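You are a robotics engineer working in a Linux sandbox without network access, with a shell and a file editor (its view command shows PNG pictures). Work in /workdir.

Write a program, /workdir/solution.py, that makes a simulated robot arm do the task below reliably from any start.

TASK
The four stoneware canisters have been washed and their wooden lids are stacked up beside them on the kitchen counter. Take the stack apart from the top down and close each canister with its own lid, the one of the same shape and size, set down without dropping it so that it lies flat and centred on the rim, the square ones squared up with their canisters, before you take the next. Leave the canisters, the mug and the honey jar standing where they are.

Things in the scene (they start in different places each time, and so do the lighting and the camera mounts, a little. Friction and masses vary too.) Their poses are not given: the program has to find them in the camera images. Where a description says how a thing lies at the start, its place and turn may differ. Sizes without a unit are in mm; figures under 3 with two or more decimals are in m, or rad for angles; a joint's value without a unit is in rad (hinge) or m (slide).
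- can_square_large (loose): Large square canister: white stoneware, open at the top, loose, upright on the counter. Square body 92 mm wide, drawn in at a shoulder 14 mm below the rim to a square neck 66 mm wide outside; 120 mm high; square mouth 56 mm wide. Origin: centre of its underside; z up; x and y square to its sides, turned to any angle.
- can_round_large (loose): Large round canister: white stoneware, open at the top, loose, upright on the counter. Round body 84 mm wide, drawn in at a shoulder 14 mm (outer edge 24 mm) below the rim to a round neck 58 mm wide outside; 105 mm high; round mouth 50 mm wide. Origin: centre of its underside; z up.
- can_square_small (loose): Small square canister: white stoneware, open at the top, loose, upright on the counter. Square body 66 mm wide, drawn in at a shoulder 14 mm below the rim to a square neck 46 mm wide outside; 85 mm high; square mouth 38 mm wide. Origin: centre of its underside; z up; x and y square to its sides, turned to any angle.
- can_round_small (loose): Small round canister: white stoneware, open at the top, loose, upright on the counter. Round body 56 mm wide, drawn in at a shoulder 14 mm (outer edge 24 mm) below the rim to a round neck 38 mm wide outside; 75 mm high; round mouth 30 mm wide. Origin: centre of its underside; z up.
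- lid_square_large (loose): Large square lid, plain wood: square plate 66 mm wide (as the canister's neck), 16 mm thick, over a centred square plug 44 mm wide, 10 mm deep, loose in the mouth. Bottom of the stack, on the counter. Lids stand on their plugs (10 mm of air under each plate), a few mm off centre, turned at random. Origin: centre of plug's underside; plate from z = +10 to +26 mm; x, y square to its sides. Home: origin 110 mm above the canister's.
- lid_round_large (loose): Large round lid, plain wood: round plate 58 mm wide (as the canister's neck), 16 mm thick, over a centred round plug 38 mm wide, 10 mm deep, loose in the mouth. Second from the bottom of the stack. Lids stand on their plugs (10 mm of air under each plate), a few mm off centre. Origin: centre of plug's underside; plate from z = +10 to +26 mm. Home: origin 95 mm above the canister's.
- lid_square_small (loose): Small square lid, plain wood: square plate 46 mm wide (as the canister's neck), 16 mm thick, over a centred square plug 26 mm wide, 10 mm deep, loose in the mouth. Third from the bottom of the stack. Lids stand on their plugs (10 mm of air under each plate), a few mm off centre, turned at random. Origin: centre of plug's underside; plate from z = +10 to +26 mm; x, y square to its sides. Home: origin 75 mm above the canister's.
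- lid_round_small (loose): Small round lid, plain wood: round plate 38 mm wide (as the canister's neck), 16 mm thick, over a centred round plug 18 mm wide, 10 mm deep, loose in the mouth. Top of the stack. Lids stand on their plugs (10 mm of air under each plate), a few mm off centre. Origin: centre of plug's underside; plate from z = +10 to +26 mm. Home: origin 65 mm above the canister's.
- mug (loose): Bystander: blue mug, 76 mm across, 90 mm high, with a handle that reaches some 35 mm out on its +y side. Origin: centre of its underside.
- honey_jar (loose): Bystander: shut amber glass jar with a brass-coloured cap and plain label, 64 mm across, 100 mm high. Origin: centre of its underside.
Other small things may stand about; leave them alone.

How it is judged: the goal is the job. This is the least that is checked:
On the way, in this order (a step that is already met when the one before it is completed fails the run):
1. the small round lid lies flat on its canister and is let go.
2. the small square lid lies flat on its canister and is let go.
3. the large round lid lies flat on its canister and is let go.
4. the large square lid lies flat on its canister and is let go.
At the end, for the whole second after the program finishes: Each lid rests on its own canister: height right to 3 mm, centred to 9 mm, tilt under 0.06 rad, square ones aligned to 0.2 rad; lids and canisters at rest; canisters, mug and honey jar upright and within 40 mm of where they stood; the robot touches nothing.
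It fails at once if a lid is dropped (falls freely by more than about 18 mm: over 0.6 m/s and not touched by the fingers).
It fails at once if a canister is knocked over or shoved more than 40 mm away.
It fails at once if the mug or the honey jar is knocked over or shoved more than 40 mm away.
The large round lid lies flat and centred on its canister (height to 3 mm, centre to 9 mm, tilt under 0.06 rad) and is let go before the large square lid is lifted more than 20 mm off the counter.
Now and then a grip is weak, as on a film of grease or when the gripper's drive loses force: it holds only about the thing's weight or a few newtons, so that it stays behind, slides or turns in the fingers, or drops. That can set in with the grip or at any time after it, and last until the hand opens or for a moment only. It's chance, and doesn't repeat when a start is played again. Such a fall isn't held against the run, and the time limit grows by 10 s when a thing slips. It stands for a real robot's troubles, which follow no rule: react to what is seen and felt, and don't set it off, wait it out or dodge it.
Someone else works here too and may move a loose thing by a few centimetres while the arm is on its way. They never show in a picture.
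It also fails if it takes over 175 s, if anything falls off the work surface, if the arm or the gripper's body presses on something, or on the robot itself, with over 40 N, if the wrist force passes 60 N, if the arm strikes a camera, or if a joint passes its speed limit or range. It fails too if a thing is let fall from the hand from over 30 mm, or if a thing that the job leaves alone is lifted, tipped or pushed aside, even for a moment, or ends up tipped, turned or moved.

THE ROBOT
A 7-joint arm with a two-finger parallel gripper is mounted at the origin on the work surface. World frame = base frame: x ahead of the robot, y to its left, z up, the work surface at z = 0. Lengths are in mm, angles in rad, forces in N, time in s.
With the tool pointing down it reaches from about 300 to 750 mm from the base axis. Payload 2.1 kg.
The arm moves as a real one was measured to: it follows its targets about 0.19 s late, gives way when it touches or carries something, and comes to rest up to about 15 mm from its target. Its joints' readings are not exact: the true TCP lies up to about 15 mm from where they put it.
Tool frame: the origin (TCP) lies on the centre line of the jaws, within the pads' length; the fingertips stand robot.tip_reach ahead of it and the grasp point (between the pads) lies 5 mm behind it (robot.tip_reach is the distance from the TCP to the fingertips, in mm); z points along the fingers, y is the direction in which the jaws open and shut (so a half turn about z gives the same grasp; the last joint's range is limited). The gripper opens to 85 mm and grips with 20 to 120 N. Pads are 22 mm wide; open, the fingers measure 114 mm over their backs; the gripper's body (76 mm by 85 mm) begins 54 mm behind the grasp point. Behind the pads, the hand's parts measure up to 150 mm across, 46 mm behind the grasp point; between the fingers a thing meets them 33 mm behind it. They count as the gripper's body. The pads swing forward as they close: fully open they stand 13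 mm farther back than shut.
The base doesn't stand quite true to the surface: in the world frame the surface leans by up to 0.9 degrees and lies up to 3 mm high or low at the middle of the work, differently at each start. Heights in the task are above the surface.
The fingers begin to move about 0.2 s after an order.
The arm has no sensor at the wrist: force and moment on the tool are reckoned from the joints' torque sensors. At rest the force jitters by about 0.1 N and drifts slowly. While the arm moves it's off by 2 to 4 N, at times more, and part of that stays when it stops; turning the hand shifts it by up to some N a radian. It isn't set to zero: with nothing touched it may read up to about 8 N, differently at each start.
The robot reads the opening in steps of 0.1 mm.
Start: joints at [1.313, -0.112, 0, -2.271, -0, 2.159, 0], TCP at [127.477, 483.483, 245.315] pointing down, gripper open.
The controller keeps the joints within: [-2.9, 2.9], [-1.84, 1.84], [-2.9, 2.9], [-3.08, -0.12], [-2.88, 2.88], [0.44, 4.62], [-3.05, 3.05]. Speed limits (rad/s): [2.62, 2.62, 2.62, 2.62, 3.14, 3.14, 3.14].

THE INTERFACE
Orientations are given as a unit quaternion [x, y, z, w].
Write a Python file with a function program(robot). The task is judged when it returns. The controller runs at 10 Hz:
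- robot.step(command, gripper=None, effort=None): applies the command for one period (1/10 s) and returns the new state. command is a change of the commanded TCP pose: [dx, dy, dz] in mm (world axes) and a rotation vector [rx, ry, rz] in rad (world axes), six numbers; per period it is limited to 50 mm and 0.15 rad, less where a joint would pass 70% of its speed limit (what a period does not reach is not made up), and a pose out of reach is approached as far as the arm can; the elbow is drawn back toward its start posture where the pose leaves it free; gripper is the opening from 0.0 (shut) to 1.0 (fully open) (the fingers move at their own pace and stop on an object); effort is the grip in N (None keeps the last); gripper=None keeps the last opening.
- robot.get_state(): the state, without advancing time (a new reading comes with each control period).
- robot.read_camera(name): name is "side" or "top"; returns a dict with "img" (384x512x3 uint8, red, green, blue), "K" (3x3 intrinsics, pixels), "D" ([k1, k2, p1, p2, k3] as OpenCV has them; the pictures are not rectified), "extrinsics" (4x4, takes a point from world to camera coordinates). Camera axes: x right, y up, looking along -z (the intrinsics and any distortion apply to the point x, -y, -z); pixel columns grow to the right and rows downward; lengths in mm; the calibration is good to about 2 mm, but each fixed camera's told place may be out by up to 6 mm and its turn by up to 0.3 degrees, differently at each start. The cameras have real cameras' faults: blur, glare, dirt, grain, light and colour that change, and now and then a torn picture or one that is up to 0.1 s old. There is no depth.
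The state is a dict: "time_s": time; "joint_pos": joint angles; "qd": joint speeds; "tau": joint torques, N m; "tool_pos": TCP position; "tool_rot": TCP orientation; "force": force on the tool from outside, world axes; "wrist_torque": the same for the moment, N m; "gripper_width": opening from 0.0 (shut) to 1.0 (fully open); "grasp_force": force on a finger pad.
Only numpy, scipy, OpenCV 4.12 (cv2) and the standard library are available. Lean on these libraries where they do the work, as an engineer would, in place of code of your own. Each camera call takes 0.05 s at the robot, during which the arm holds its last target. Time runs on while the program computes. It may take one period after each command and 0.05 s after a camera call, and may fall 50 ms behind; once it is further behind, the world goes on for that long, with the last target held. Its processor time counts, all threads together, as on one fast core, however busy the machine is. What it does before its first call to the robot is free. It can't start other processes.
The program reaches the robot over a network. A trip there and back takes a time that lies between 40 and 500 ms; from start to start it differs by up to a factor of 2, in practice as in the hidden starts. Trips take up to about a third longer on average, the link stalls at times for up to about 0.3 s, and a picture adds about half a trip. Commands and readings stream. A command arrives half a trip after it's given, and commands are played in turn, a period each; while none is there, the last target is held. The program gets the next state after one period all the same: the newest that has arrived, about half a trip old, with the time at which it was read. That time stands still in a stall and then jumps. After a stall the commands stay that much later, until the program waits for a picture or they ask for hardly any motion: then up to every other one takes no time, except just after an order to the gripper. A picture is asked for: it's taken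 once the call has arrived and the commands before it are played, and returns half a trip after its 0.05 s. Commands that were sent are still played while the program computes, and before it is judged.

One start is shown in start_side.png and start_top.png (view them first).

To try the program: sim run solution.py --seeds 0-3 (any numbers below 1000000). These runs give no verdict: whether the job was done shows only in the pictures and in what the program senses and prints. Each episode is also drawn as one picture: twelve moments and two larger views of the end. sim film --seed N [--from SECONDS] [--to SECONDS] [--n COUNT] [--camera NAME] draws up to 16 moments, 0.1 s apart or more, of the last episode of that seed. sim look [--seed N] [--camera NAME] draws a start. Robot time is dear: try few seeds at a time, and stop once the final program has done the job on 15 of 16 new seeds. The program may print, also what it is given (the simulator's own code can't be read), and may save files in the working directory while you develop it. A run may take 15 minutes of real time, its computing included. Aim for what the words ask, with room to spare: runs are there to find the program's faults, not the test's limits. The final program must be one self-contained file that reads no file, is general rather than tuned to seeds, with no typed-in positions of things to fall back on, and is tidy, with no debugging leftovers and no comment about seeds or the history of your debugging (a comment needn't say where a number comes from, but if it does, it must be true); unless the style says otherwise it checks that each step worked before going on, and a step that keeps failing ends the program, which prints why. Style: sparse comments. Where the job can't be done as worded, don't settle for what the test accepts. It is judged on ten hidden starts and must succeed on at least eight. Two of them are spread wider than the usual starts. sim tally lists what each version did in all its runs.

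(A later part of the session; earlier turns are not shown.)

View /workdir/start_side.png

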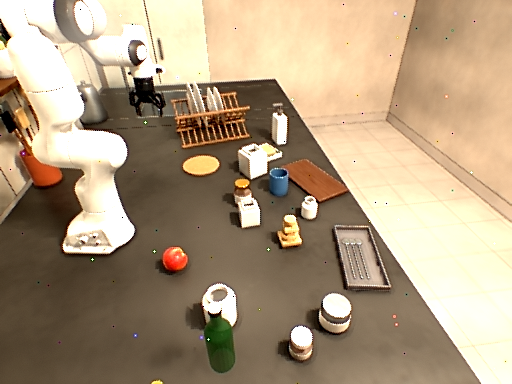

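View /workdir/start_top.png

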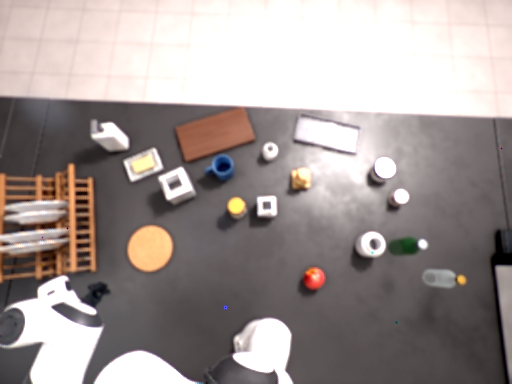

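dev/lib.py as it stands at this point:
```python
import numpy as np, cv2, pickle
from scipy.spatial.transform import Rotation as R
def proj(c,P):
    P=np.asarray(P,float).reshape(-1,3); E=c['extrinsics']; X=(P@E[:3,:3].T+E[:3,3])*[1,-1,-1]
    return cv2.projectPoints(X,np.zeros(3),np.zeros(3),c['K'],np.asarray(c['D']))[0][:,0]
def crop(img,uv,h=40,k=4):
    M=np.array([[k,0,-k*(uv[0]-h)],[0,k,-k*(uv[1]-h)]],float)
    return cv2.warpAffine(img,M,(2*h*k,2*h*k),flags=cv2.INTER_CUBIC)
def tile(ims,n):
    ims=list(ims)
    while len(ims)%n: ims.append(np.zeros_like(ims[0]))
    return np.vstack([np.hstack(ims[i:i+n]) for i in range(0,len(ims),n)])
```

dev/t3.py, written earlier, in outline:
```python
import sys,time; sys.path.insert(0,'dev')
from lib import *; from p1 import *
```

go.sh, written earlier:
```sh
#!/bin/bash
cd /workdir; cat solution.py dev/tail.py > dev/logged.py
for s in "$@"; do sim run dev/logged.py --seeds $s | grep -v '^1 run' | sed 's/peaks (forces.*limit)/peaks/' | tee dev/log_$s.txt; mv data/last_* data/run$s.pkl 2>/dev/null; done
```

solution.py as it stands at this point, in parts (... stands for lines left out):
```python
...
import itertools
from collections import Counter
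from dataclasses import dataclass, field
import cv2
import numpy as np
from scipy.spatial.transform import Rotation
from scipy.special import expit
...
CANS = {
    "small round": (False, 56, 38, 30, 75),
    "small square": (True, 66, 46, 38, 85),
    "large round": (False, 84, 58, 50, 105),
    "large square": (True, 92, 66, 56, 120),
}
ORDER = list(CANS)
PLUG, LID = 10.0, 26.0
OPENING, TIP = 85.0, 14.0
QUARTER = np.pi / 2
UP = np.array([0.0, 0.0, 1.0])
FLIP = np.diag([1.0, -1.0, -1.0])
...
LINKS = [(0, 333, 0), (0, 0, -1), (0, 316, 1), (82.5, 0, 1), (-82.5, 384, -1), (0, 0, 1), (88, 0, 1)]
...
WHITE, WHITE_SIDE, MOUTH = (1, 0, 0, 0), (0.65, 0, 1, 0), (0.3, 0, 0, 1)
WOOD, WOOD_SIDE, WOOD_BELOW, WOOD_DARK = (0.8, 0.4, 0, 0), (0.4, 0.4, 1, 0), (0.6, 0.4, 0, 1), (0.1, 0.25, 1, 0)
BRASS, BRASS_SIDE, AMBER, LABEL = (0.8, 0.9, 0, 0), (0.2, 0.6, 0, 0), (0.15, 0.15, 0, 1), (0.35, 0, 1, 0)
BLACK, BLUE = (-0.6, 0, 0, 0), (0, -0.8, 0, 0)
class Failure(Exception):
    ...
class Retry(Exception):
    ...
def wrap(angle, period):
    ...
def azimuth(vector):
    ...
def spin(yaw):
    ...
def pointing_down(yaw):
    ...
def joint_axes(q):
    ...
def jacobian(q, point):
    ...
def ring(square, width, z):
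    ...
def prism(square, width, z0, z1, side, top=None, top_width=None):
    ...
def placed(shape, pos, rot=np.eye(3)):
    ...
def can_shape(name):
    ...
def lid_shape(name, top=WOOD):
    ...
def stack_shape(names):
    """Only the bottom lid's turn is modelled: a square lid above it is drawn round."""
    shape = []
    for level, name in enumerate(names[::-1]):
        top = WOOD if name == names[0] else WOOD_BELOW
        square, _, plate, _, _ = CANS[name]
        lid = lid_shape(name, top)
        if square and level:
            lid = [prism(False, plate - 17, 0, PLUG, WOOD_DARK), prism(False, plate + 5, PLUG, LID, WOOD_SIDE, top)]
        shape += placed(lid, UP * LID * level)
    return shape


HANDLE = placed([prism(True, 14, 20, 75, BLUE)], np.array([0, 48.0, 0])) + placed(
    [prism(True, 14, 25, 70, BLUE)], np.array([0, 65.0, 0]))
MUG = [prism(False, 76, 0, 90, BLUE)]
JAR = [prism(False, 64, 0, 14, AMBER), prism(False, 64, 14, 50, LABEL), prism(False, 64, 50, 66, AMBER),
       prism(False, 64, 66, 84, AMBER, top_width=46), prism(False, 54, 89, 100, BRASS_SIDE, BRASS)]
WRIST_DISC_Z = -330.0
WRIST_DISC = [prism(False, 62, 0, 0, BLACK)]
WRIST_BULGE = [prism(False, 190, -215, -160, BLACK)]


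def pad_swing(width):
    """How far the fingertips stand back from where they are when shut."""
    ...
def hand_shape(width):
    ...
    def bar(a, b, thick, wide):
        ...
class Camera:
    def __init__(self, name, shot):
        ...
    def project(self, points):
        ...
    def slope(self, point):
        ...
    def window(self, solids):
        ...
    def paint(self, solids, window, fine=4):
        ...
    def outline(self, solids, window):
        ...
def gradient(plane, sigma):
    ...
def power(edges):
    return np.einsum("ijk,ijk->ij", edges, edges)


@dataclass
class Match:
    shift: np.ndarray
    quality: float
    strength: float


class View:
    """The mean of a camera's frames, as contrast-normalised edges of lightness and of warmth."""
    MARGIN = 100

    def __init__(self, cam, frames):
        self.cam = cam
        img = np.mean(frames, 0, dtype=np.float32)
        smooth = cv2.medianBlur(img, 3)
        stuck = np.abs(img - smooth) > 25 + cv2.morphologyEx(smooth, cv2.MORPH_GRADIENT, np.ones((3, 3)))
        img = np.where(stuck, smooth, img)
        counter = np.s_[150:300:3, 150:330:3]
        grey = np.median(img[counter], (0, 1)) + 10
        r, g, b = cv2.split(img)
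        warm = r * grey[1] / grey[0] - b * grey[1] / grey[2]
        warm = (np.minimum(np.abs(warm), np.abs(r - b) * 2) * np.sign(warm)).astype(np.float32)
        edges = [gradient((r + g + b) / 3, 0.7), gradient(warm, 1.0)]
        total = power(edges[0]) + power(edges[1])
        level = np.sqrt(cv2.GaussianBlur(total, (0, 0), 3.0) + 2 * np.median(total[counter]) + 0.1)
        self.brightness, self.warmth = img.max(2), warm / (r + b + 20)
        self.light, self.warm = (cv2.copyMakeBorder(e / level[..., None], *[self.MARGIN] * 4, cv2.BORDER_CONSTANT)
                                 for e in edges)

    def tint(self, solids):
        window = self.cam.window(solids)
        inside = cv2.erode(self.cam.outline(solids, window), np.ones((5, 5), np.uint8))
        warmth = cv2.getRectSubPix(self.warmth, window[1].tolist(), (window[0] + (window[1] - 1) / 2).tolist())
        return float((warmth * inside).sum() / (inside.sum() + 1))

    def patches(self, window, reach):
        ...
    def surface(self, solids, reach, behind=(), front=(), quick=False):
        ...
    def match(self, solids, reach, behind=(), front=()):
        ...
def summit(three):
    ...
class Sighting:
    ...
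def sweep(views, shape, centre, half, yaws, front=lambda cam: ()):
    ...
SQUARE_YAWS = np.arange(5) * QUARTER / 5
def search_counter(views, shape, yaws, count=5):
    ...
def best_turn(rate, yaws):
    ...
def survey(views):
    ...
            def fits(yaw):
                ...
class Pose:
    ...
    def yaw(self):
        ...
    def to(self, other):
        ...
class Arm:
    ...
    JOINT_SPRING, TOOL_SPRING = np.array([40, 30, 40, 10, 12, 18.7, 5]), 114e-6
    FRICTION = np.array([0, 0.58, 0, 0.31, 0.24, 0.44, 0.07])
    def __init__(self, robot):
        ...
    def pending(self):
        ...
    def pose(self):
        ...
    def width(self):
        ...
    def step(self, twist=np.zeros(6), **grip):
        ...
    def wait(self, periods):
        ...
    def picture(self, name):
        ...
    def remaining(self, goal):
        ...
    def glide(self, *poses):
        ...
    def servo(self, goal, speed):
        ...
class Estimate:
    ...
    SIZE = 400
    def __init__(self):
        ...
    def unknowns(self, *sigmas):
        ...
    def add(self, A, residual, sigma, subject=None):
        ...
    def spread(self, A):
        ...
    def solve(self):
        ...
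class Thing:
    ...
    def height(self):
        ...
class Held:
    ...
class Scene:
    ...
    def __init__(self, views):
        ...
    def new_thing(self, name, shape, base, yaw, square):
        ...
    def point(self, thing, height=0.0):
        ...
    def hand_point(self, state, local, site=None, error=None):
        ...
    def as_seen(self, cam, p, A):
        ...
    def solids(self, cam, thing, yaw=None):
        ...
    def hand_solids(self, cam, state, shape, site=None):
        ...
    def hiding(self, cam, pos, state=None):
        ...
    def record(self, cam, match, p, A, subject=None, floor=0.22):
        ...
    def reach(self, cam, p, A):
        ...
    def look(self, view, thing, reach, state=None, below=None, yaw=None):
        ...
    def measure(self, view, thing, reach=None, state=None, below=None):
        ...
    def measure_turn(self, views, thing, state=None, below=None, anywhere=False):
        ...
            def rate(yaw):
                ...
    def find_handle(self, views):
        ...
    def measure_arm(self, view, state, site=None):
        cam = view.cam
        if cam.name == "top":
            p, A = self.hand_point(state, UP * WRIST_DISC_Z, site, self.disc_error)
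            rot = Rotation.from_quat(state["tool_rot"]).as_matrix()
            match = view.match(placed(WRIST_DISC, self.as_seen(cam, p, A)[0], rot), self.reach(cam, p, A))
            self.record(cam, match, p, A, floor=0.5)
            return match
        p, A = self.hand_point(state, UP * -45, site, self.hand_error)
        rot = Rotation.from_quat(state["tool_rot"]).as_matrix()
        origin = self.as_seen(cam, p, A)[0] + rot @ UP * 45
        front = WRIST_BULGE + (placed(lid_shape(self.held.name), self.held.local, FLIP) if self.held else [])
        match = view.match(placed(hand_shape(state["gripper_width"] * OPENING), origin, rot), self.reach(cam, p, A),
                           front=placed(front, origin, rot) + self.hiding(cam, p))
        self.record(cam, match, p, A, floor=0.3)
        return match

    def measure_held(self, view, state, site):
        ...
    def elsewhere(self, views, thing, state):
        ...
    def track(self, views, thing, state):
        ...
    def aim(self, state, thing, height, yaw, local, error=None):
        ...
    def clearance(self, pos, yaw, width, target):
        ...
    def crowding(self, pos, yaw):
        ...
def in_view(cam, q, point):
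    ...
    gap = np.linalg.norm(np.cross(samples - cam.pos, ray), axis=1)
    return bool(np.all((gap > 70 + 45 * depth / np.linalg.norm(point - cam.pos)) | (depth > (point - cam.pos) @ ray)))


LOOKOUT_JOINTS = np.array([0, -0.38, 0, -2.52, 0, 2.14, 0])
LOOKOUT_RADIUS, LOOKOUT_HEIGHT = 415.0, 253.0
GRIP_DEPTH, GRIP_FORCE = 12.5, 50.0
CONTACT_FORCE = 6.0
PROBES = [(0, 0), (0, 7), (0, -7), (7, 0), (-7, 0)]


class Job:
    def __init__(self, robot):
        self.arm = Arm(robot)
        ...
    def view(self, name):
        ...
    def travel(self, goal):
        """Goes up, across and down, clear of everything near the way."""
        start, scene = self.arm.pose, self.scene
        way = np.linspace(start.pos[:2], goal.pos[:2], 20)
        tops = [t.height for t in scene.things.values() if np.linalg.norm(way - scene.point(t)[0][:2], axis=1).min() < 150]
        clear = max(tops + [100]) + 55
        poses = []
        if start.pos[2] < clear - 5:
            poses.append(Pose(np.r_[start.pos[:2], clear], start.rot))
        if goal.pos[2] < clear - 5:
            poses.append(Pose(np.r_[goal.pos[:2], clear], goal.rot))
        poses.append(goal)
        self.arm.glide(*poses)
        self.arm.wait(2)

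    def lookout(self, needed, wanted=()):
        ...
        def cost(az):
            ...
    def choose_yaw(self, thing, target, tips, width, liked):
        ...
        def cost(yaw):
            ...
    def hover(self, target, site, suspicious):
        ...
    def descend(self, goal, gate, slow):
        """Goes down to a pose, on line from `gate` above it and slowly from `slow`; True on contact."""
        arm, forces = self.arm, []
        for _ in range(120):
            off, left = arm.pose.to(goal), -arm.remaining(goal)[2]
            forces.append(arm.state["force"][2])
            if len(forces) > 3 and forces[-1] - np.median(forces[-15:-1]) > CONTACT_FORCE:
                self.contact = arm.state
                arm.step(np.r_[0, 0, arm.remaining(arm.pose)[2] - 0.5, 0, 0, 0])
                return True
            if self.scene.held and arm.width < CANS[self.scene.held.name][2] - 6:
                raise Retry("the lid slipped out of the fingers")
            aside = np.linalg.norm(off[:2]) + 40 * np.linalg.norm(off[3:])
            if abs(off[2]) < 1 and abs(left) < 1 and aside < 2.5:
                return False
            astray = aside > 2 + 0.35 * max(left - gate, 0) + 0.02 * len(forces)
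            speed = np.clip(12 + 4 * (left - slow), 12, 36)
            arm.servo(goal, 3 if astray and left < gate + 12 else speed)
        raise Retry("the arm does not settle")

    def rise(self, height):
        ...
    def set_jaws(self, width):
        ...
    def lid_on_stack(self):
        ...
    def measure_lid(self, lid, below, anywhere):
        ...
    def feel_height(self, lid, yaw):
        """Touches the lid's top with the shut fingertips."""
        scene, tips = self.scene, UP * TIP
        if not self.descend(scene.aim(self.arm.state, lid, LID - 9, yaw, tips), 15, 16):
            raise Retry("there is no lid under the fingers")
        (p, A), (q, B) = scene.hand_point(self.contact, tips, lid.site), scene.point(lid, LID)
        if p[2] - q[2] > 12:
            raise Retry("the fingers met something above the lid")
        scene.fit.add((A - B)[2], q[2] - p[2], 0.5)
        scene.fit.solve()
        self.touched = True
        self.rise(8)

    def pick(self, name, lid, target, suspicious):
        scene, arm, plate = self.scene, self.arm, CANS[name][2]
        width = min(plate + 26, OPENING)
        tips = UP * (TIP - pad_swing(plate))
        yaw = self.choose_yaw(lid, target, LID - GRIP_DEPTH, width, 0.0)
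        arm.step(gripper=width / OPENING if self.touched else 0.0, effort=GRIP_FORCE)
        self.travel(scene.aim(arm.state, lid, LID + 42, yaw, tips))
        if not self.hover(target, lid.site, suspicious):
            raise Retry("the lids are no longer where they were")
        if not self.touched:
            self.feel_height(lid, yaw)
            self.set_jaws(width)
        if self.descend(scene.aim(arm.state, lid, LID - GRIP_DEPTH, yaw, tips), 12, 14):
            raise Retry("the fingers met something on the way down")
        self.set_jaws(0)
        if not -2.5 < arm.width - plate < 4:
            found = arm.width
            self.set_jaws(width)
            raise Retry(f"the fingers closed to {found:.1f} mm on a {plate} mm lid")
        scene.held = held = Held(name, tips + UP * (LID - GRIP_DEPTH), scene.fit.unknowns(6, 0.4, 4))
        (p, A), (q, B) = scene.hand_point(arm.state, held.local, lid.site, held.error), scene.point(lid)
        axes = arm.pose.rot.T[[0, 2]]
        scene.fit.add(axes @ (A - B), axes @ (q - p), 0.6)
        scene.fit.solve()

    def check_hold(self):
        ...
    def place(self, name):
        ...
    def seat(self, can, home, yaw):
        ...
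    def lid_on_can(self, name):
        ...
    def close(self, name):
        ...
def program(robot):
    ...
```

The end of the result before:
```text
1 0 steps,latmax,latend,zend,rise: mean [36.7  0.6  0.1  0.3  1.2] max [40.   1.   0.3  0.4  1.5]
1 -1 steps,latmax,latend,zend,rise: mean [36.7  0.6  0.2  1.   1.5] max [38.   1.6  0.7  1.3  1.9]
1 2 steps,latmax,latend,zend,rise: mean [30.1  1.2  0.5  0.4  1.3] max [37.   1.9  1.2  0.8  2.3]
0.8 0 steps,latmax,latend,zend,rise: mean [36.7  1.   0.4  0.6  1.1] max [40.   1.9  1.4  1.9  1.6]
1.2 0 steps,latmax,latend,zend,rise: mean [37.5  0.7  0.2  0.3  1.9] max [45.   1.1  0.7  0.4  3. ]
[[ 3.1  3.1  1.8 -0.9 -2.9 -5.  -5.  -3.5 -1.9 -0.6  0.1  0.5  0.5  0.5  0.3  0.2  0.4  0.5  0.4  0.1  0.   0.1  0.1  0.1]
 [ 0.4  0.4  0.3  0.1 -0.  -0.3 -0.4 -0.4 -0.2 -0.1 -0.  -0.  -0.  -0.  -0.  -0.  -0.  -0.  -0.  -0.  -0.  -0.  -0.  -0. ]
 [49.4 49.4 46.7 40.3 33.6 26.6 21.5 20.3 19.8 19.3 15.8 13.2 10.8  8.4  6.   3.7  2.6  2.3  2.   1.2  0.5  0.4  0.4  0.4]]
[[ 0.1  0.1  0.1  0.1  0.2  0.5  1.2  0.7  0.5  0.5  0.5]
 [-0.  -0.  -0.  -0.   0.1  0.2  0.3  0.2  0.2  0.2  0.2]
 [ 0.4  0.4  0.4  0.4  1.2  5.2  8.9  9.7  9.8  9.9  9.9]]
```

```bash
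cd /workdir; cat > dev/t9.py <<'E'
import sys,glob; sys.path.insert(0,'dev');sys.path.insert(0,'.')
from lib import *; from solution import *; import solution; from t3 import overlay
np.set_printoptions(precision=1,suppress=True,linewidth=200)
ims=[]
for f in sorted(glob.glob('data/exp2*'))+['data/exp1.pkl']:
    pics=pickle.load(open(f,'rb'))[1]
    views=[View(Camera(c,[p for p in pics if p[1]==c][0][2]),[p[2]['img'] for p in pics if p[0]=='bg' and p[1]==c]) for c in('side','top')]
    sc=Scene(views);sc.fit.priors[24]=15;cams={v.cam.name:v.cam for v in views}
    use=[(t,View(cams[c],[d['img']]),s) for t,c,d,s in pics if t[0] in 'pqmh' or t in('y0','y4')]
    n=len(sc.fit.rows)
    for it in range(3):
        del sc.fit.rows[n:]
        M=[sc.measure_arm(v,s) for t,v,s in use]
        if 'exp1' in f:
            p,A=sc.hand_point(pics[-1][3],UP*14);B=sc.level+(p[:2]-[520,0])@sc.lean;r=(B@sc.fit.x)[0]-p[2];print('touch',r)
            if it: sc.fit.add(A[2]-B[0],r,.5)
        sc.fit.solve()
    for (t,v,s),m in zip(use,M): print(t,v.cam.name[0],'%.1f,%.1f q%.2f'%(*m.shift,m.quality),end=' | ')
    x=sc.fit.x;print('\n',f,'joints',sc.joint_error@x*1000,'disc',sc.disc_error@x,sc.fit.spread(sc.disc_error),'hand',sc.hand_error@x,[ (a@x,b@x*1000) for a,b in sc.camera_error.values()])
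L=pickle.load(open('data/run8.pkl','rb'));c,d,s=L['pics'][-1];cam=Camera(c,d);Rm=R.from_quat(s['tool_rot']).as_matrix()
sol=placed(hand_shape(0),s['tool_pos'],Rm);c0=cam.project(s['tool_pos'])[0]
cv2.imwrite('dev/a.png',np.hstack([overlay(d['img'],cam,sol,c0,50,6),crop(d['img'][...,::-1].copy(),c0,50,6)]))
E
python3 dev/t9.py
```

View /workdir/dev/a.png

```text
p0 t 0.3,0.2 q0.29 | p0 s -0.2,0.0 q0.24 | q0 t -0.8,0.0 q0.54 | q0 s 0.6,-2.6 q0.00 | p1 t 0.6,0.0 q0.60 | p1 s 0.2,0.1 q0.30 | q1 t -0.0,-0.1 q0.54 | q1 s -0.2,0.5 q0.35 | p2 t -0.0,-0.7 q0.66 | p2 s -0.1,1.1 q0.46 | q2 t 0.1,-0.1 q0.69 | q2 s 0.2,-1.0 q0.43 | p3 t -0.0,1.3 q0.60 | p3 s -0.1,-0.2 q0.27 | q3 t -0.1,-0.4 q0.41 | q3 s -0.2,-0.4 q0.31 | 
 data/exp2_-512.pkl joints [-0.5  4.6 -0.3 -3.1  1.5 -4.7  0. ] disc [-0.1  0.  -6.6] [0.4 0.4 3. ] hand [-0.1 -0.   0.2] [(array([-0.1,  2.6, -1.7]), array([-2.6,  0.8,  0.4])), (array([ 1.4, -2.5, -0.1]), array([-0. ,  0.4, -0.7]))]
p0 t 0.1,0.2 q0.48 | p0 s -0.3,0.3 q0.51 | q0 t -0.6,-0.3 q0.55 | q0 s 0.3,0.1 q0.33 | p1 t 1.2,0.2 q0.69 | p1 s -0.2,-0.1 q0.54 | q1 t -0.1,-0.3 q0.38 | q1 s -0.2,-0.0 q0.58 | p2 t 0.3,-0.8 q0.57 | p2 s 0.0,-0.3 q0.60 | q2 t 0.0,-0.1 q0.63 | q2 s -0.1,-0.2 q0.51 | p3 t -0.1,0.9 q0.58 | p3 s 0.1,0.4 q0.29 | q3 t -0.2,-0.2 q0.42 | q3 s 0.1,0.1 q0.33 | 
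 data/exp2_-513.pkl joints [-0.7  5.8  0.3 -1.9  4.7 -5.9 -0. ] disc [-0.1  0.1 -3.4] [0.4 0.4 2.9] hand [ 0.  -0.1 -0.4] [(array([-1.3,  1.4,  0.7]), array([ 0.6, -0.2,  3.2])), (array([-1.9, -1.3, -0.7]), array([ 2.7,  5.8, -2.6]))]
touch -0.4419192536010872
touch -1.6493099498372525
touch -0.11105899062067781
m1 s 0.2,0.4 q0.38 | m1 t -0.0,-0.2 q0.47 | m2 s 0.1,0.1 q0.55 | m2 t 0.1,0.2 q0.50 | m3 s -0.2,-0.4 q0.52 | m3 t -0.1,-0.2 q0.50 | y0 s 0.1,0.1 q0.50 | y0 s 0.1,0.1 q0.51 | y4 s -0.1,-0.2 q0.59 | y4 s -0.1,-0.2 q0.59 | m4 s -0.0,0.3 q0.51 | m4 s -0.0,0.3 q0.51 | m4 s 0.1,-0.8 q0.43 | m4 s 0.1,-0.8 q0.43 | hold s -0.2,0.2 q0.57 | hold t 0.6,0.2 q0.73 | 
 data/exp1.pkl joints [ 1.6 -3.3  0.8 -5.3  4.6 -5.2 -0. ] disc [-0.   0.2 -7.6] [0.5 0.5 3.1] hand [-0.2 -0.1 -0.7] [(array([1. , 2.8, 0.1]), array([-6.1, -0. ,  1.2])), (array([ 0.8, -2.2,  0.6]), array([-0.2, -0.5, -1.8]))]
```

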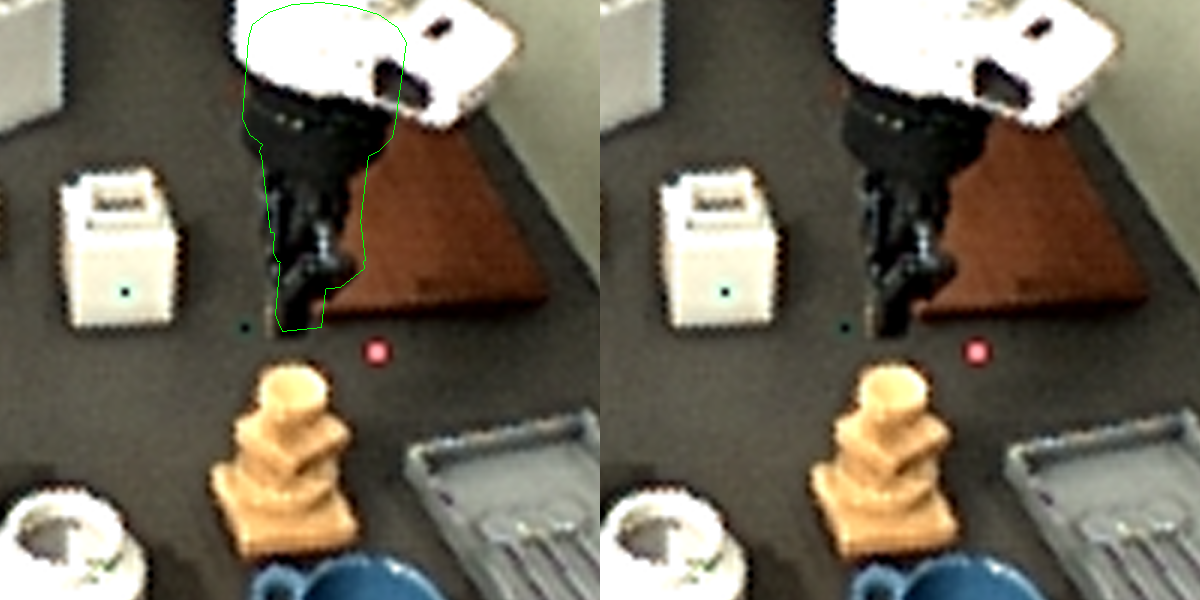

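```bash
cd /workdir; cat > dev/t10.py <<'E'
import sys,glob; sys.path.insert(0,'dev');sys.path.insert(0,'.')
from lib import *; from solution import *; import solution
np.set_printoptions(precision=2,suppress=True,linewidth=200)
def tf(kind,img):
    img=img.astype(np.float32);m=np.median(img.max(2)[150:300:3,150:330:3])+5;g=img.max(2)
    if kind=='raw':return img
    g={'max':g,'soft':255*g/(g+m),'soft.5':255*g/(g+.5*m),'clip':np.minimum(g,1.3*m),'tanh':255*np.tanh(g/m),'tanh2':255*np.tanh(g/m/.6),
       'open':255*np.tanh(cv2.morphologyEx(g,cv2.MORPH_OPEN,np.ones((3,3)))/m)}[kind]
    return np.dstack([g]*3)
for kind in('raw','max','soft','soft.5','clip','tanh','tanh2','open'):
  Qs=[];S=[];S2=[]
  for f in sorted(glob.glob('data/exp2*'))+['data/exp1.pkl']:
    pics=pickle.load(open(f,'rb'))[1];G={}
    for t,c,d,s in pics:
        if c=='side' and t[0] in 'ypqm':
            cam=Camera(c,d);v=View(cam,[tf(kind,d['img'])]);Rm=R.from_quat(s['tool_rot']).as_matrix()
            m=v.match(placed(hand_shape(s['gripper_width']*85),s['tool_pos'],Rm),4,front=placed(WRIST_BULGE,s['tool_pos'],Rm))
            Qs.append(m.quality);G.setdefault('y' if t[0]=='y' or t=='m4' else t[1:],[]).append(m.shift)
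    S+=list(np.array(G['y'])-np.median(G['y'],0));S2+=[g[0]-g[1] for k,g in G.items() if len(g)==2]
  print(kind,np.mean(Qs).round(2),np.min(Qs).round(2),np.std(S,0),np.sqrt(np.mean(np.square(S2),0)),np.mean(G['y'],0))
E
python3 dev/t10.py
```

```text
raw 0.46 0.15 [0.24 0.34] [0.4  1.51] [-0.72  0.38]
max 0.49 0.22 [0.24 0.33] [0.38 1.49] [-0.71  0.38]
soft 0.48 0.24 [0.22 0.34] [0.35 1.82] [-0.71  0.33]
soft.5 0.46 0.25 [0.23 0.32] [0.31 1.96] [-0.71  0.34]
clip 0.5 0.24 [0.23 0.33] [0.35 1.77] [-0.7   0.38]
tanh 0.5 0.26 [0.22 0.32] [0.33 1.84] [-0.71  0.35]
tanh2 0.48 0.26 [0.22 0.32] [0.24 0.56] [-0.72  0.35]
open 0.57 0.31 [0.22 0.32] [0.2  0.63] [-0.73  0.33]
```

```bash
cd /workdir; python3 - <<'E'
s=open('solution.py').read()
def rep(a,b,n=1):
    global s
    assert s.count(a)>=1,a
    s=s.replace(a,b)
rep('WRIST_DISC_Z = -330.0','WRIST_DISC_Z = -336.0')
rep('''    def tint(self, solids):''','''    def darks(self):
        """The same view with glints and bright things flattened, for finding the black gripper."""
        level = np.median(self.brightness[self.COUNTER]) + 5
        flat = 255 * np.tanh(cv2.morphologyEx(self.brightness, cv2.MORPH_OPEN, np.ones((3, 3))) / level)
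        return View(self.cam, [np.dstack([flat] * 3)])

    def tint(self, solids):''')
rep("    MARGIN = 100\n","    MARGIN = 100\n    COUNTER = np.s_[150:300:3, 150:330:3]\n")
rep("        counter = np.s_[150:300:3, 150:330:3]\n","")
rep("img[counter]","img[self.COUNTER]");rep("total[counter]","total[self.COUNTER]")
rep('''        match = view.match(placed(hand_shape(state["gripper_width"] * OPENING), origin, rot), self.reach(cam, p, A),
                           front=placed(front, origin, rot) + self.hiding(cam, p))''','''        match = view.darks().match(placed(hand_shape(state["gripper_width"] * OPENING), origin, rot),
                                   self.reach(cam, p, A), front=placed(front, origin, rot) + self.hiding(cam, p))''')
rep("        self.arm.wait(2)\n","        self.arm.wait(3)\n")
rep("arm.step(gripper=width / OPENING if self.touched else 0.0, effort=GRIP_FORCE)","arm.step(gripper=width / OPENING, effort=GRIP_FORCE)")
rep('''        scene, tips = self.scene, UP * TIP
''','''        scene, tips = self.scene, UP * TIP
        self.arm.step(gripper=0.0)
''')
rep("if not -2.5 < arm.width - plate < 4:","if not -6 < arm.width - plate < 4:")
rep("[2] - 6:","[2] - 10:")
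rep('''            if len(forces) > 3 and forces[-1] - np.median(forces[-15:-1]) > CONTACT_FORCE:''','''            if len(forces) > 3 and forces[-1] - np.median(forces[-18:-1]) > CONTACT_FORCE:''')
rep("CONTACT_FORCE = 6.0","CONTACT_FORCE = 5.0")
open('solution.py','w').write(s)
E
dev/go.sh 8
```

```text
seed 8: ran (99.06 s, 3.89 s of it while the program computed)
  peaks: {'wrist_N': 10.01, 'joint_speed': 0.53}
  printed:
       5.8 frames {'side': 1, 'top': 2} {'small round': [490, 182], 'small square': [593, 120], 'large round': [504, -211], 'large square': [532, 389], 'stack': [649, -116], 'mug': [648, -271], 'jar': [445, -128]}
           side-lid(-0.1,0.7)q0.66 top-lid(-0.7,-0.3)q0.67 disc(0.6,0.2)q0.69 hand(-0.7,1.3)q0.55 | hover@  10.6 True w63.9 f0
      13.0 descend contact True off [ -1.    0.3 -14.6] yaw 0.00
           touch residual -5.5 +- 2.1
      19.4 descend contact False off [-0.6 -1.5  0.5] yaw 0.00
      20.5 gripped 35.6 force 49.9
           disc(0.5,-0.4)q0.51 hand(-0.9,0.2)q0.59 held(-1.3,-4.6)q0.00 | hover@  25.0 True w35.6 f50
      28.8 descend contact True off [-1.9  0.7 -6. ] yaw -1.57
           touch residual 1.0 +- 1.6
    small round lid on its canister: fit 0.75, off centre 0.4, 0.0 mm, -6.1 mm high, turned 0.00
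           hand(-0.6,-0.8)q0.26 disc(0.2,0.3)q0.51 | lookout@  33.0 side-lid(-0.0,1.5)q0.51 top-lid(0.1,0.1)q0.99
           side-lid(0.1,0.9)q0.60 top-lid(-0.4,-0.1)q0.80 disc(0.4,-0.5)q0.68 hand(0.6,-0.8)q0.51 | hover@  37.9 True w72.0 f0
      41.6 descend contact False off [ 0.2  1.3 -0.9] yaw 0.60
      42.6 gripped 44.5 force 51.7
           disc(-0.0,0.3)q0.45 hand(-0.2,0.2)q0.57 held(-0.9,-0.2)q0.66 | hover@  46.4 True w44.5 f52
      49.8 descend contact True off [-0.8 -2.2 -7.8] yaw 1.55
           touch residual -0.8 +- 1.0
    small square lid on its canister: fit 0.79, off centre -0.1, 0.8 mm, -0.4 mm high, turned 0.07
           hand(0.3,-0.3)q0.19 disc(0.2,-0.2)q0.63 | lookout@  54.2 side-lid(-0.2,0.0)q0.71 top-lid(-0.2,-0.1)q0.87
           side-lid(0.0,0.9)q0.68 top-lid(0.1,0.7)q0.88 disc(0.3,-0.5)q0.63 hand(0.1,-0.4)q0.47 | hover@  58.2 True w84.1 f0
      62.5 descend contact False off [-0.2 -2.  -0.8] yaw 0.27
      63.6 gripped 55.7 force 53.1
           disc(0.2,-0.1)q0.47 hand(0.2,0.1)q0.66 held(-0.7,-0.9)q0.49 | hover@  67.7 True w55.7 f53
      72.0 descend contact True off [-0.8 -0.4 -6.6] yaw 1.58
           touch residual 0.4 +- 1.3
    large round lid on its canister: fit 0.67, off centre 0.3, -2.0 mm, 1.7 mm high, turned 0.00
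           hand(0.8,-0.6)q0.55 disc(0.1,-0.0)q0.40 | lookout@  76.2 side-lid(0.5,-0.1)q0.68 top-lid(0.7,0.1)q0.67
           side-lid(0.2,0.2)q0.83 top-lid(-0.1,0.1)q0.80 disc(0.5,-0.2)q0.55 hand(-0.2,-0.3)q0.58 | hover@  80.4 True w85.0 f0
      84.3 descend contact False off [-0.1 -1.2 -0.9] yaw 0.06
      85.2 gripped 64.2 force 58.4
           disc(0.0,0.3)q0.50 hand(0.1,0.1)q0.53 held(-0.6,0.2)q0.50 | hover@  89.6 True w64.2 f58
      93.2 descend contact True off [-0.8 -0.5 -7.4] yaw -1.07
           touch residual -0.2 +- 1.2
    large square lid on its canister: fit 0.72, off centre 2.4, 1.8 mm, -2.6 mm high, turned -0.07
           hand(0.0,-0.8)q0.45 disc(0.3,-0.0)q0.47 | lookout@  97.6 side-lid(0.6,0.4)q0.65 top-lid(-0.3,-0.5)q0.79
      97.6 joints [ 0.5  7.5  0.9 -4.1 11.5 -7.1 -0. ] disc [ 0.1  0.3 -1. ] hand [ 0.1  0.1 -1.5] lean [-7.9 -2.4] n 106
seed 8 drawn, picture: /workdir/pics/film_38_8.png
```

View /workdir/pics/film_38_8.png

```bash
cd /workdir; cat > dev/show.py <<'E'
import sys; sys.path.insert(0,'dev');sys.path.insert(0,'.')
from lib import *; from solution import *
L=pickle.load(open('data/run%s.pkl'%sys.argv[1],'rb'));ims=[];last=-9
for c,d,s in L['pics']:
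    if c=='side' and s['time_s']>6 and s['tool_pos'][2]<240 and s['time_s']-last>2:
        last=s['time_s'];cam=Camera(c,d);im=crop(d['img'][...,::-1].copy(),cam.project(s['tool_pos']-UP*35)[0],36,6);cv2.putText(im,'%.1f'%last,(3,15),0,.6,(0,255,0),2);ims.append(im)
cv2.imwrite('dev/a.png',tile(ims,4))
E
python3 dev/show.py 8; python3 - <<'E'
import sys; sys.path.insert(0,'dev')
from lib import *
np.set_printoptions(precision=1,suppress=True,linewidth=200)
L=pickle.load(open('data/run8.pkl','rb'))
for s,k in L['steps']:
    if 12<s['time_s']<22 or 27.5<s['time_s']<31: print('%.2f'%s['time_s'],s['tool_pos'],s['force'],'%.1f %.1f'%(s['gripper_width']*85,s['grasp_force']),k or '')
E
```

View /workdir/dev/a.png

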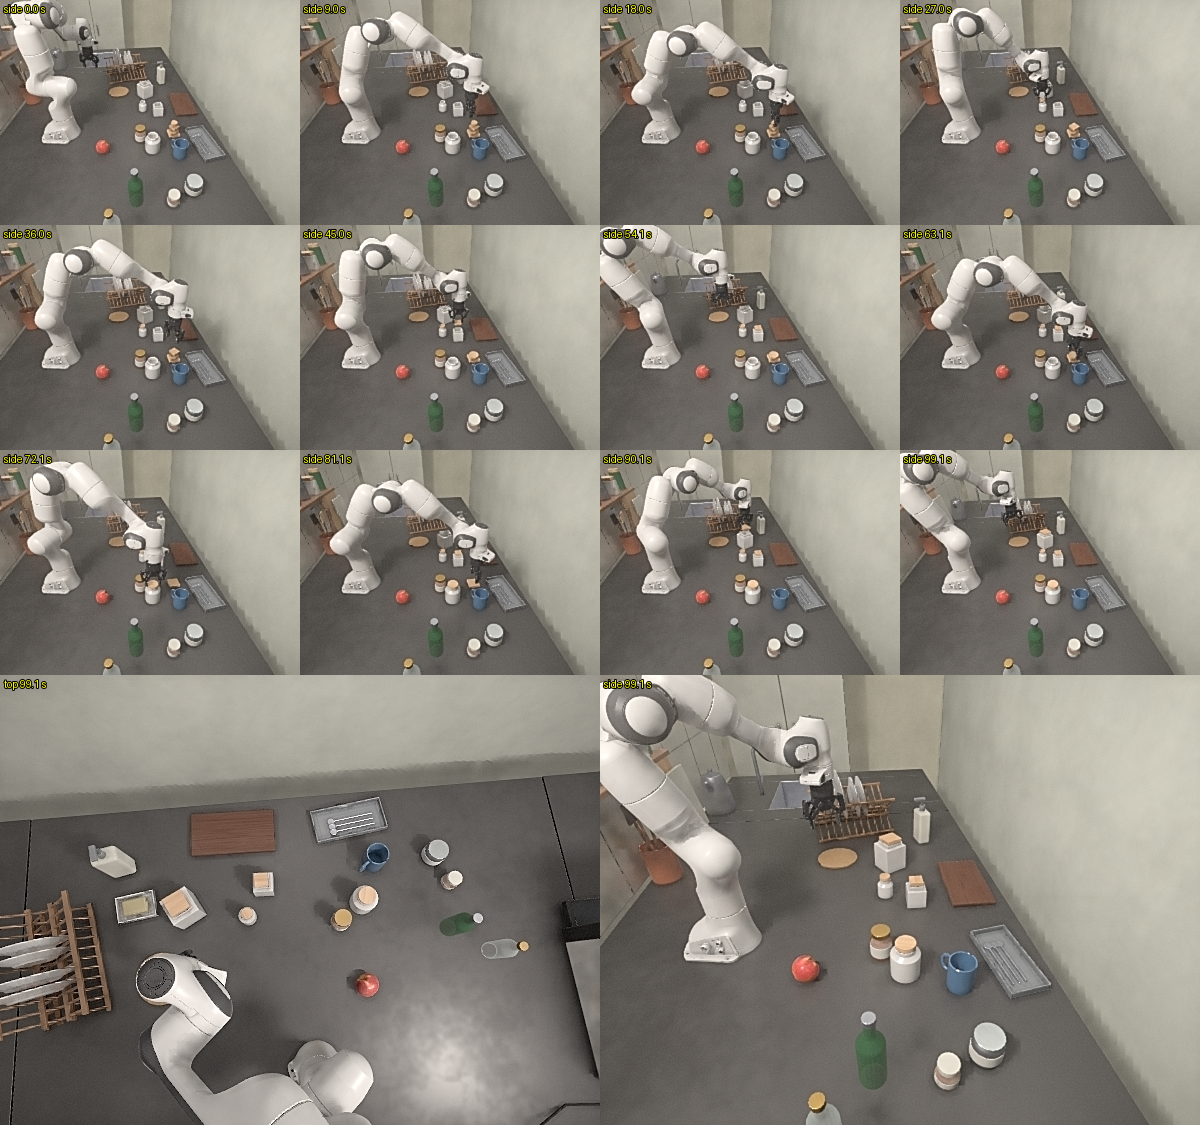

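```text
12.02 [ 650.8 -111.1  131.9] [-3.1  7.5  2.4] 0.0 0.0 
12.13 [ 651.6 -110.5  131. ] [-3.6  7.4  3. ] 0.0 0.0 
12.18 [ 651.9 -110.3  130.5] [-2.8  8.1  2.6] 0.0 0.0 
12.32 [ 652.4 -110.1  128. ] [-2.5  8.   3.3] 0.0 0.0 
12.41 [ 652.6 -110.4  126.3] [-2.9  6.9  3. ] 0.0 0.0 
12.53 [ 652.7 -111.   125.1] [-2.6  7.4  2.9] 0.0 0.0 
12.61 [ 652.9 -111.2  124.8] [-2.4  7.7  3.4] 0.0 0.0 
12.73 [ 653.5 -111.4  124.5] [-1.9  8.   6.7] -0.0 1.9 
12.82 [ 653.8 -111.5  124.5] [-2.8  8.5  8. ] -0.0 2.5 
12.91 [ 654.  -111.4  124.5] [-3.4  9.1  8.2] -0.0 2.8 
13.02 [ 654.1 -111.5  124.5] [-3.1  9.   8.5] -0.0 3.2 
13.12 [ 654.3 -111.5  124.5] [-3.6  9.2  8.8] -0.0 3.5 
13.22 [ 654.4 -111.4  124.5] [-3.6  9.4  8.9] -0.0 3.8 
13.32 [ 654.6 -111.3  124.5] [-3.7  9.1  9.7] -0.0 4.1 
13.39 [ 654.6 -111.3  124.5] [-3.8  8.5 10.1] -0.0 4.3 
13.53 [ 654.6 -111.8  124.8] [-2.5  6.9  3. ] 0.0 0.0 {'gripper': 0.7529411764705882, 'effort': 50.0}
13.62 [ 654.7 -112.7  125.1] [-3.2  9.3  3.9] 0.0 0.0 
13.71 [ 655.3 -112.7  126.2] [-2.8  8.8  1.4] 0.0 0.0 
13.79 [ 656.  -112.4  128.1] [-3.2 10.2  2.5] 0.0 0.0 
13.92 [ 656.6 -112.2  131. ] [-2.   9.1  1.9] 0.0 0.0 
13.97 [ 656.6 -112.3  131.8] [-2.2  8.7  2.3] 0.0 0.0 
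14.08 [ 656.5 -112.6  132.2] [-2.4  9.4  1.7] 1.5 0.0 
14.22 [ 656.4 -112.9  132. ] [-2.   9.1  1.7] 20.7 0.0 
14.33 [ 656.3 -113.   131.8] [-2.1  8.9  2. ] 38.1 0.0 
14.38 [ 656.3 -113.   131.8] [-1.6  8.8  1.9] 45.5 0.0 
14.50 [ 656.3 -112.9  131.6] [-1.4  8.9  2. ] 62.5 0.0 
14.59 [ 656.3 -112.9  131.5] [-1.3  9.   1.8] 63.9 0.0 
14.68 [ 656.2 -112.8  131.5] [-1.5  8.8  1.8] 63.9 0.0 
14.75 [ 656.2 -112.8  131.4] [-1.3  8.4  1.6] 63.9 0.0 
14.93 [ 656.2 -112.8  131.3] [-1.5  8.6  1.3] 63.9 0.0 
15.03 [ 656.2 -112.8  131.2] [-1.7  8.6  1.3] 63.9 0.0 
15.11 [ 656.2 -112.8  131.2] [-1.7  8.5  1.4] 63.9 0.0 
15.18 [ 656.2 -112.7  131.2] [-1.6  8.6  1.9] 63.9 0.0 
15.31 [ 655.3 -113.2  129.5] [-4.   8.7  2.7] 63.9 0.0 
15.40 [ 653.8 -114.8  127.1] [-2.6  8.   0.7] 63.9 0.0 
15.46 [ 653.1 -115.8  125.9] [-1.6  8.4  2.4] 63.9 0.0 
15.61 [ 652.  -116.9  124.5] [-2.3  8.8  2. ] 63.9 0.0 
15.68 [ 651.8 -116.7  124.4] [-3.   8.7  1.5] 63.9 0.0 
15.76 [ 651.7 -116.4  124.5] [-2.2  8.4  2.2] 63.9 0.0 
15.93 [ 651.4 -115.8  124.1] [-1.4  8.9  2.4] 63.9 0.0 
16.01 [ 650.8 -115.4  123.1] [-1.4  8.2  1.8] 63.9 0.0 
16.11 [ 650.  -114.7  121.6] [-2.2  7.3  2.3] 63.9 0.0 
16.16 [ 649.8 -114.3  121. ] [-3.3  7.1  2.5] 63.9 0.0 
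16.33 [ 649.9 -112.4  120.2] [-2.6  7.7  2.6] 63.9 0.0 
16.43 [ 650.1 -111.6  120.1] [-3.3  8.1  2.7] 63.9 0.0 
16.48 [ 650.3 -111.2  120.1] [-3.5  8.5  3. ] 63.9 0.0 
16.58 [ 650.5 -111.1  120. ] [-2.9  8.8  2.9] 63.9 0.0 
16.70 [ 650.7 -111.1  119.9] [-2.1  8.3  3.3] 63.9 0.0 
16.76 [ 650.9 -111.2  119.9] [-2.6  8.7  2.5] 63.9 0.0 
16.91 [ 651.5 -110.9  120. ] [-3.2  7.8  2.6] 63.9 0.0 
17.03 [ 652.  -110.8  120. ] [-3.2  7.7  2.7] 63.9 0.0 
17.08 [ 652.2 -111.   119.9] [-2.5  8.6  2.5] 63.9 0.0 
17.18 [ 652.3 -111.7  119.6] [-3.5  8.9  3.1] 63.9 0.0 
17.28 [ 652.4 -112.3  119.2] [-2.9  8.6  2. ] 63.9 0.0 
17.43 [ 652.5 -112.7  118.6] [-2.6  8.   2.1] 63.9 0.0 
17.52 [ 652.6 -112.8  118.3] [-3.1  8.6  2.4] 63.9 0.0 
17.60 [ 652.7 -112.8  118.1] [-3.3  8.6  2.2] 63.9 0.0 
17.60 [ 652.7 -112.8  118.1] [-3.3  8.6  2.2] 63.9 0.0 
17.81 [ 652.8 -112.9  117.5] [-3.7  7.8  2.2] 63.9 0.0 
17.91 [ 652.6 -113.6  116.8] [-1.8  7.8  2.6] 63.9 0.0 
17.99 [ 652.4 -114.8  115.9] [-2.4  8.1  2.5] 63.9 0.0 
18.10 [ 652.2 -116.   114.3] [-2.6  8.3  2.6] 63.9 0.0 
18.22 [ 652.1 -116.7  112.5] [-1.3  8.6  2.5] 63.9 0.0 
18.30 [ 652.1 -116.9  111.2] [-1.2  9.   1.8] 63.9 0.0 
18.38 [ 652.1 -116.8  110.3] [-1.5  8.8  2.3] 63.9 0.0 
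18.46 [ 652.1 -116.7  109.5] [-1.6  8.1  2.3] 63.9 0.0 
18.59 [ 652.1 -116.   108.8] [-1.7  8.2  2.1] 63.9 0.0 
18.73 [ 652.3 -114.5  108.7] [-2.2  8.5  2.2] 63.9 0.0 
18.82 [ 652.6 -113.5  108.7] [-3.5  8.1  2.6] 63.9 0.0 
18.90 [ 652.7 -112.5  108.6] [-3.1  8.6  3. ] 63.9 0.0 
19.01 [ 652.9 -111.7  108.6] [-2.9  8.1  3.2] 63.9 0.0 
19.12 [ 652.9 -111.6  108.6] [-2.9  7.1  2.5] 63.9 0.0 
19.21 [ 652.9 -111.6  108.8] [-3.4  7.9  2.5] 63.9 0.0 
19.32 [ 653.1 -111.8  109.5] [-3.   8.2  2.5] 63.9 0.0 
19.40 [ 653.3 -111.9  109.9] [-2.8  7.9  3.2] 63.9 0.0 
19.52 [ 653.6 -112.   110.5] [-2.8  8.6  3.1] 63.9 0.0 {'gripper': 0.0, 'effort': 50.0}
19.62 [ 653.8 -112.1  110.7] [-2.9  9.4  2.8] 63.9 0.0 
19.73 [ 653.8 -112.1  110.7] [-3.5  9.   2.8] 63.9 0.0 
19.80 [ 653.9 -112.1  110.8] [-3.   8.8  2.2] 63.9 0.0 
19.90 [ 653.9 -112.3  110.9] [-4.1  9.   3.1] 63.9 0.0 
20.02 [ 653.9 -113.3  111.1] [-4.2  8.2  1.5] 63.9 0.0 
20.12 [ 653.9 -114.   111.1] [-3.7  8.5  2.3] 57.1 0.0 
20.23 [ 653.8 -114.4  111.1] [-3.3  8.4  2.2] 42.2 0.0 
20.32 [ 654.4 -114.5  112.5] [-3.5  7.5  3.1] 35.6 49.8 
20.41 [ 654.6 -114.6  113. ] [-3.7  6.8  2.2] 35.6 49.8 
20.50 [ 654.3 -114.6  112.7] [-4.   6.7  2.5] 35.6 49.9 
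20.52 [ 654.3 -114.5  112.7] [-3.9  6.6  2.1] 35.6 49.9 
20.52 [ 654.3 -114.5  112.7] [-3.9  6.6  2.1] 35.6 49.9 
20.82 [ 654.1 -114.5  112.5] [-3.9  7.8  2.1] 35.6 49.9 
20.93 [ 654.1 -114.5  112.5] [-3.9  7.9  2.1] 35.6 49.9 
21.01 [ 654.1 -114.5  112.5] [-4.1  7.8  2.3] 35.6 49.9 
21.12 [ 654.2 -114.5  114.3] [-3.4  7.4  1.8] 35.6 49.9 
21.16 [ 654.6 -114.6  116.4] [-2.7  6.8  1.1] 35.6 49.9 
21.32 [ 656.9 -114.9  133.1] [-2.   8.4  2.3] 35.6 49.9 
21.42 [ 657.2 -114.9  144.5] [-2.   9.2  1.9] 35.6 49.9 
21.51 [ 656.9 -114.5  153.2] [-2.   7.6  1.4] 35.6 49.9 
21.61 [ 654.7 -111.7  157.1] [-2.9  7.3  2.5] 35.6 49.9 
21.71 [ 649.8 -105.3  156.3] [-1.9  8.3  3.5] 35.6 49.9 
21.79 [645.4 -96.4 154.4] [-2.7  9.5  2.4] 35.6 49.9 
21.90 [638.8 -79.6 152.1] [-3.   7.6  2.8] 35.6 49.9 
27.52 [494.8 183.7 101.4] [ 7.4 12.5  3.1] 35.6 49.9 
27.62 [494.9 183.7 100.2] [ 6.8 12.3  2.7] 35.6 49.9 
27.68 [494.9 183.6  99.6] [ 6.6 12.5  3.2] 35.6 49.9 
27.80 [495.  183.5  98.1] [ 6.5 12.7  2.2] 35.6 49.9 
27.88 [495.5 183.6  97.9] [ 5.7 11.9  4.8] 35.6 50.1 
27.99 [495.9 183.4  97.9] [ 5.5 12.6  5.4] 35.6 50.1 
28.12 [496.4 183.1  97.9] [ 4.9 12.5  5.3] 35.6 50.1 
28.22 [496.7 182.9  97.8] [ 4.7 12.3  6.2] 35.6 50.2 
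28.30 [496.8 182.9  97.8] [ 4.8 13.   6. ] 35.6 50.2 
28.39 [496.9 183.   97.8] [ 4.2 13.   6.5] 35.6 50.2 
28.52 [496.9 183.   97.8] [ 4.6 12.3  7. ] 35.6 50.3 
28.58 [497.  183.   97.8] [ 4.6 12.3  7.2] 35.6 50.3 
28.68 [497.  183.   97.8] [ 4.3 12.7  8.3] 35.6 50.3 
28.75 [497.  183.   97.7] [ 4.2 12.6  8.3] 35.6 50.4 
28.92 [497.1 183.1  97.7] [ 3.9 12.1  9. ] 35.6 50.5 {'gripper': 0.8, 'effort': 50.0}
29.00 [497.1 183.1  97.7] [ 4.  12.2  9.3] 35.6 50.5 
29.08 [497.1 183.1  97.7] [ 4.  11.9  9.6] 35.6 50.5 
29.21 [497.1 183.2  97.7] [ 4.  11.6  9.4] 35.6 50.5 
29.32 [497.1 183.2  97.8] [ 4.9 12.1  5.5] 35.6 50.1 
29.40 [497.  183.2  97.8] [ 5.9 12.1  2.6] 39.2 0.0 
29.51 [496.5 183.   97.3] [ 4.9 12.   2.8] 54.9 0.0 
29.60 [496.2 182.9  97.1] [ 5.4 11.6  3. ] 67.2 0.0 
29.70 [496.2 182.9  97.1] [ 5.7 11.3  3.2] 68.0 0.0 
29.82 [496.2 182.9  97.1] [ 5.6 11.3  3. ] 68.0 0.0 
29.91 [496.2 182.9  97.1] [ 5.6 11.2  3.3] 68.0 0.0 
30.02 [496.1 182.9  97.1] [ 5.5 11.   3.1] 68.0 0.0 
30.12 [496.1 182.9  97.1] [ 5.5 11.3  3.5] 68.0 0.0 
30.21 [495.9 182.9  97.4] [ 5.4 11.1  2.7] 68.0 0.0 
30.27 [496.2 182.9  99.3] [ 5.7 12.7  2. ] 68.0 0.0 
30.41 [498.1 183.4 110.8] [ 6.4 11.8  0.4] 68.0 0.0 
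30.52 [499.8 183.8 125.9] [ 6.6 13.2  1.6] 68.0 0.0 
30.62 [499.8 183.6 141. ] [ 6.4 11.8  1.7] 68.0 0.0 
30.69 [498.  183.4 148.5] [ 7.2 11.7  1.6] 68.0 0.0 
30.81 [490.3 185.3 158.2] [ 7.  11.1  2.4] 68.0 0.0 
30.89 [480.  189.5 164.4] [ 7.7 11.2  1.4] 68.0 0.0
```

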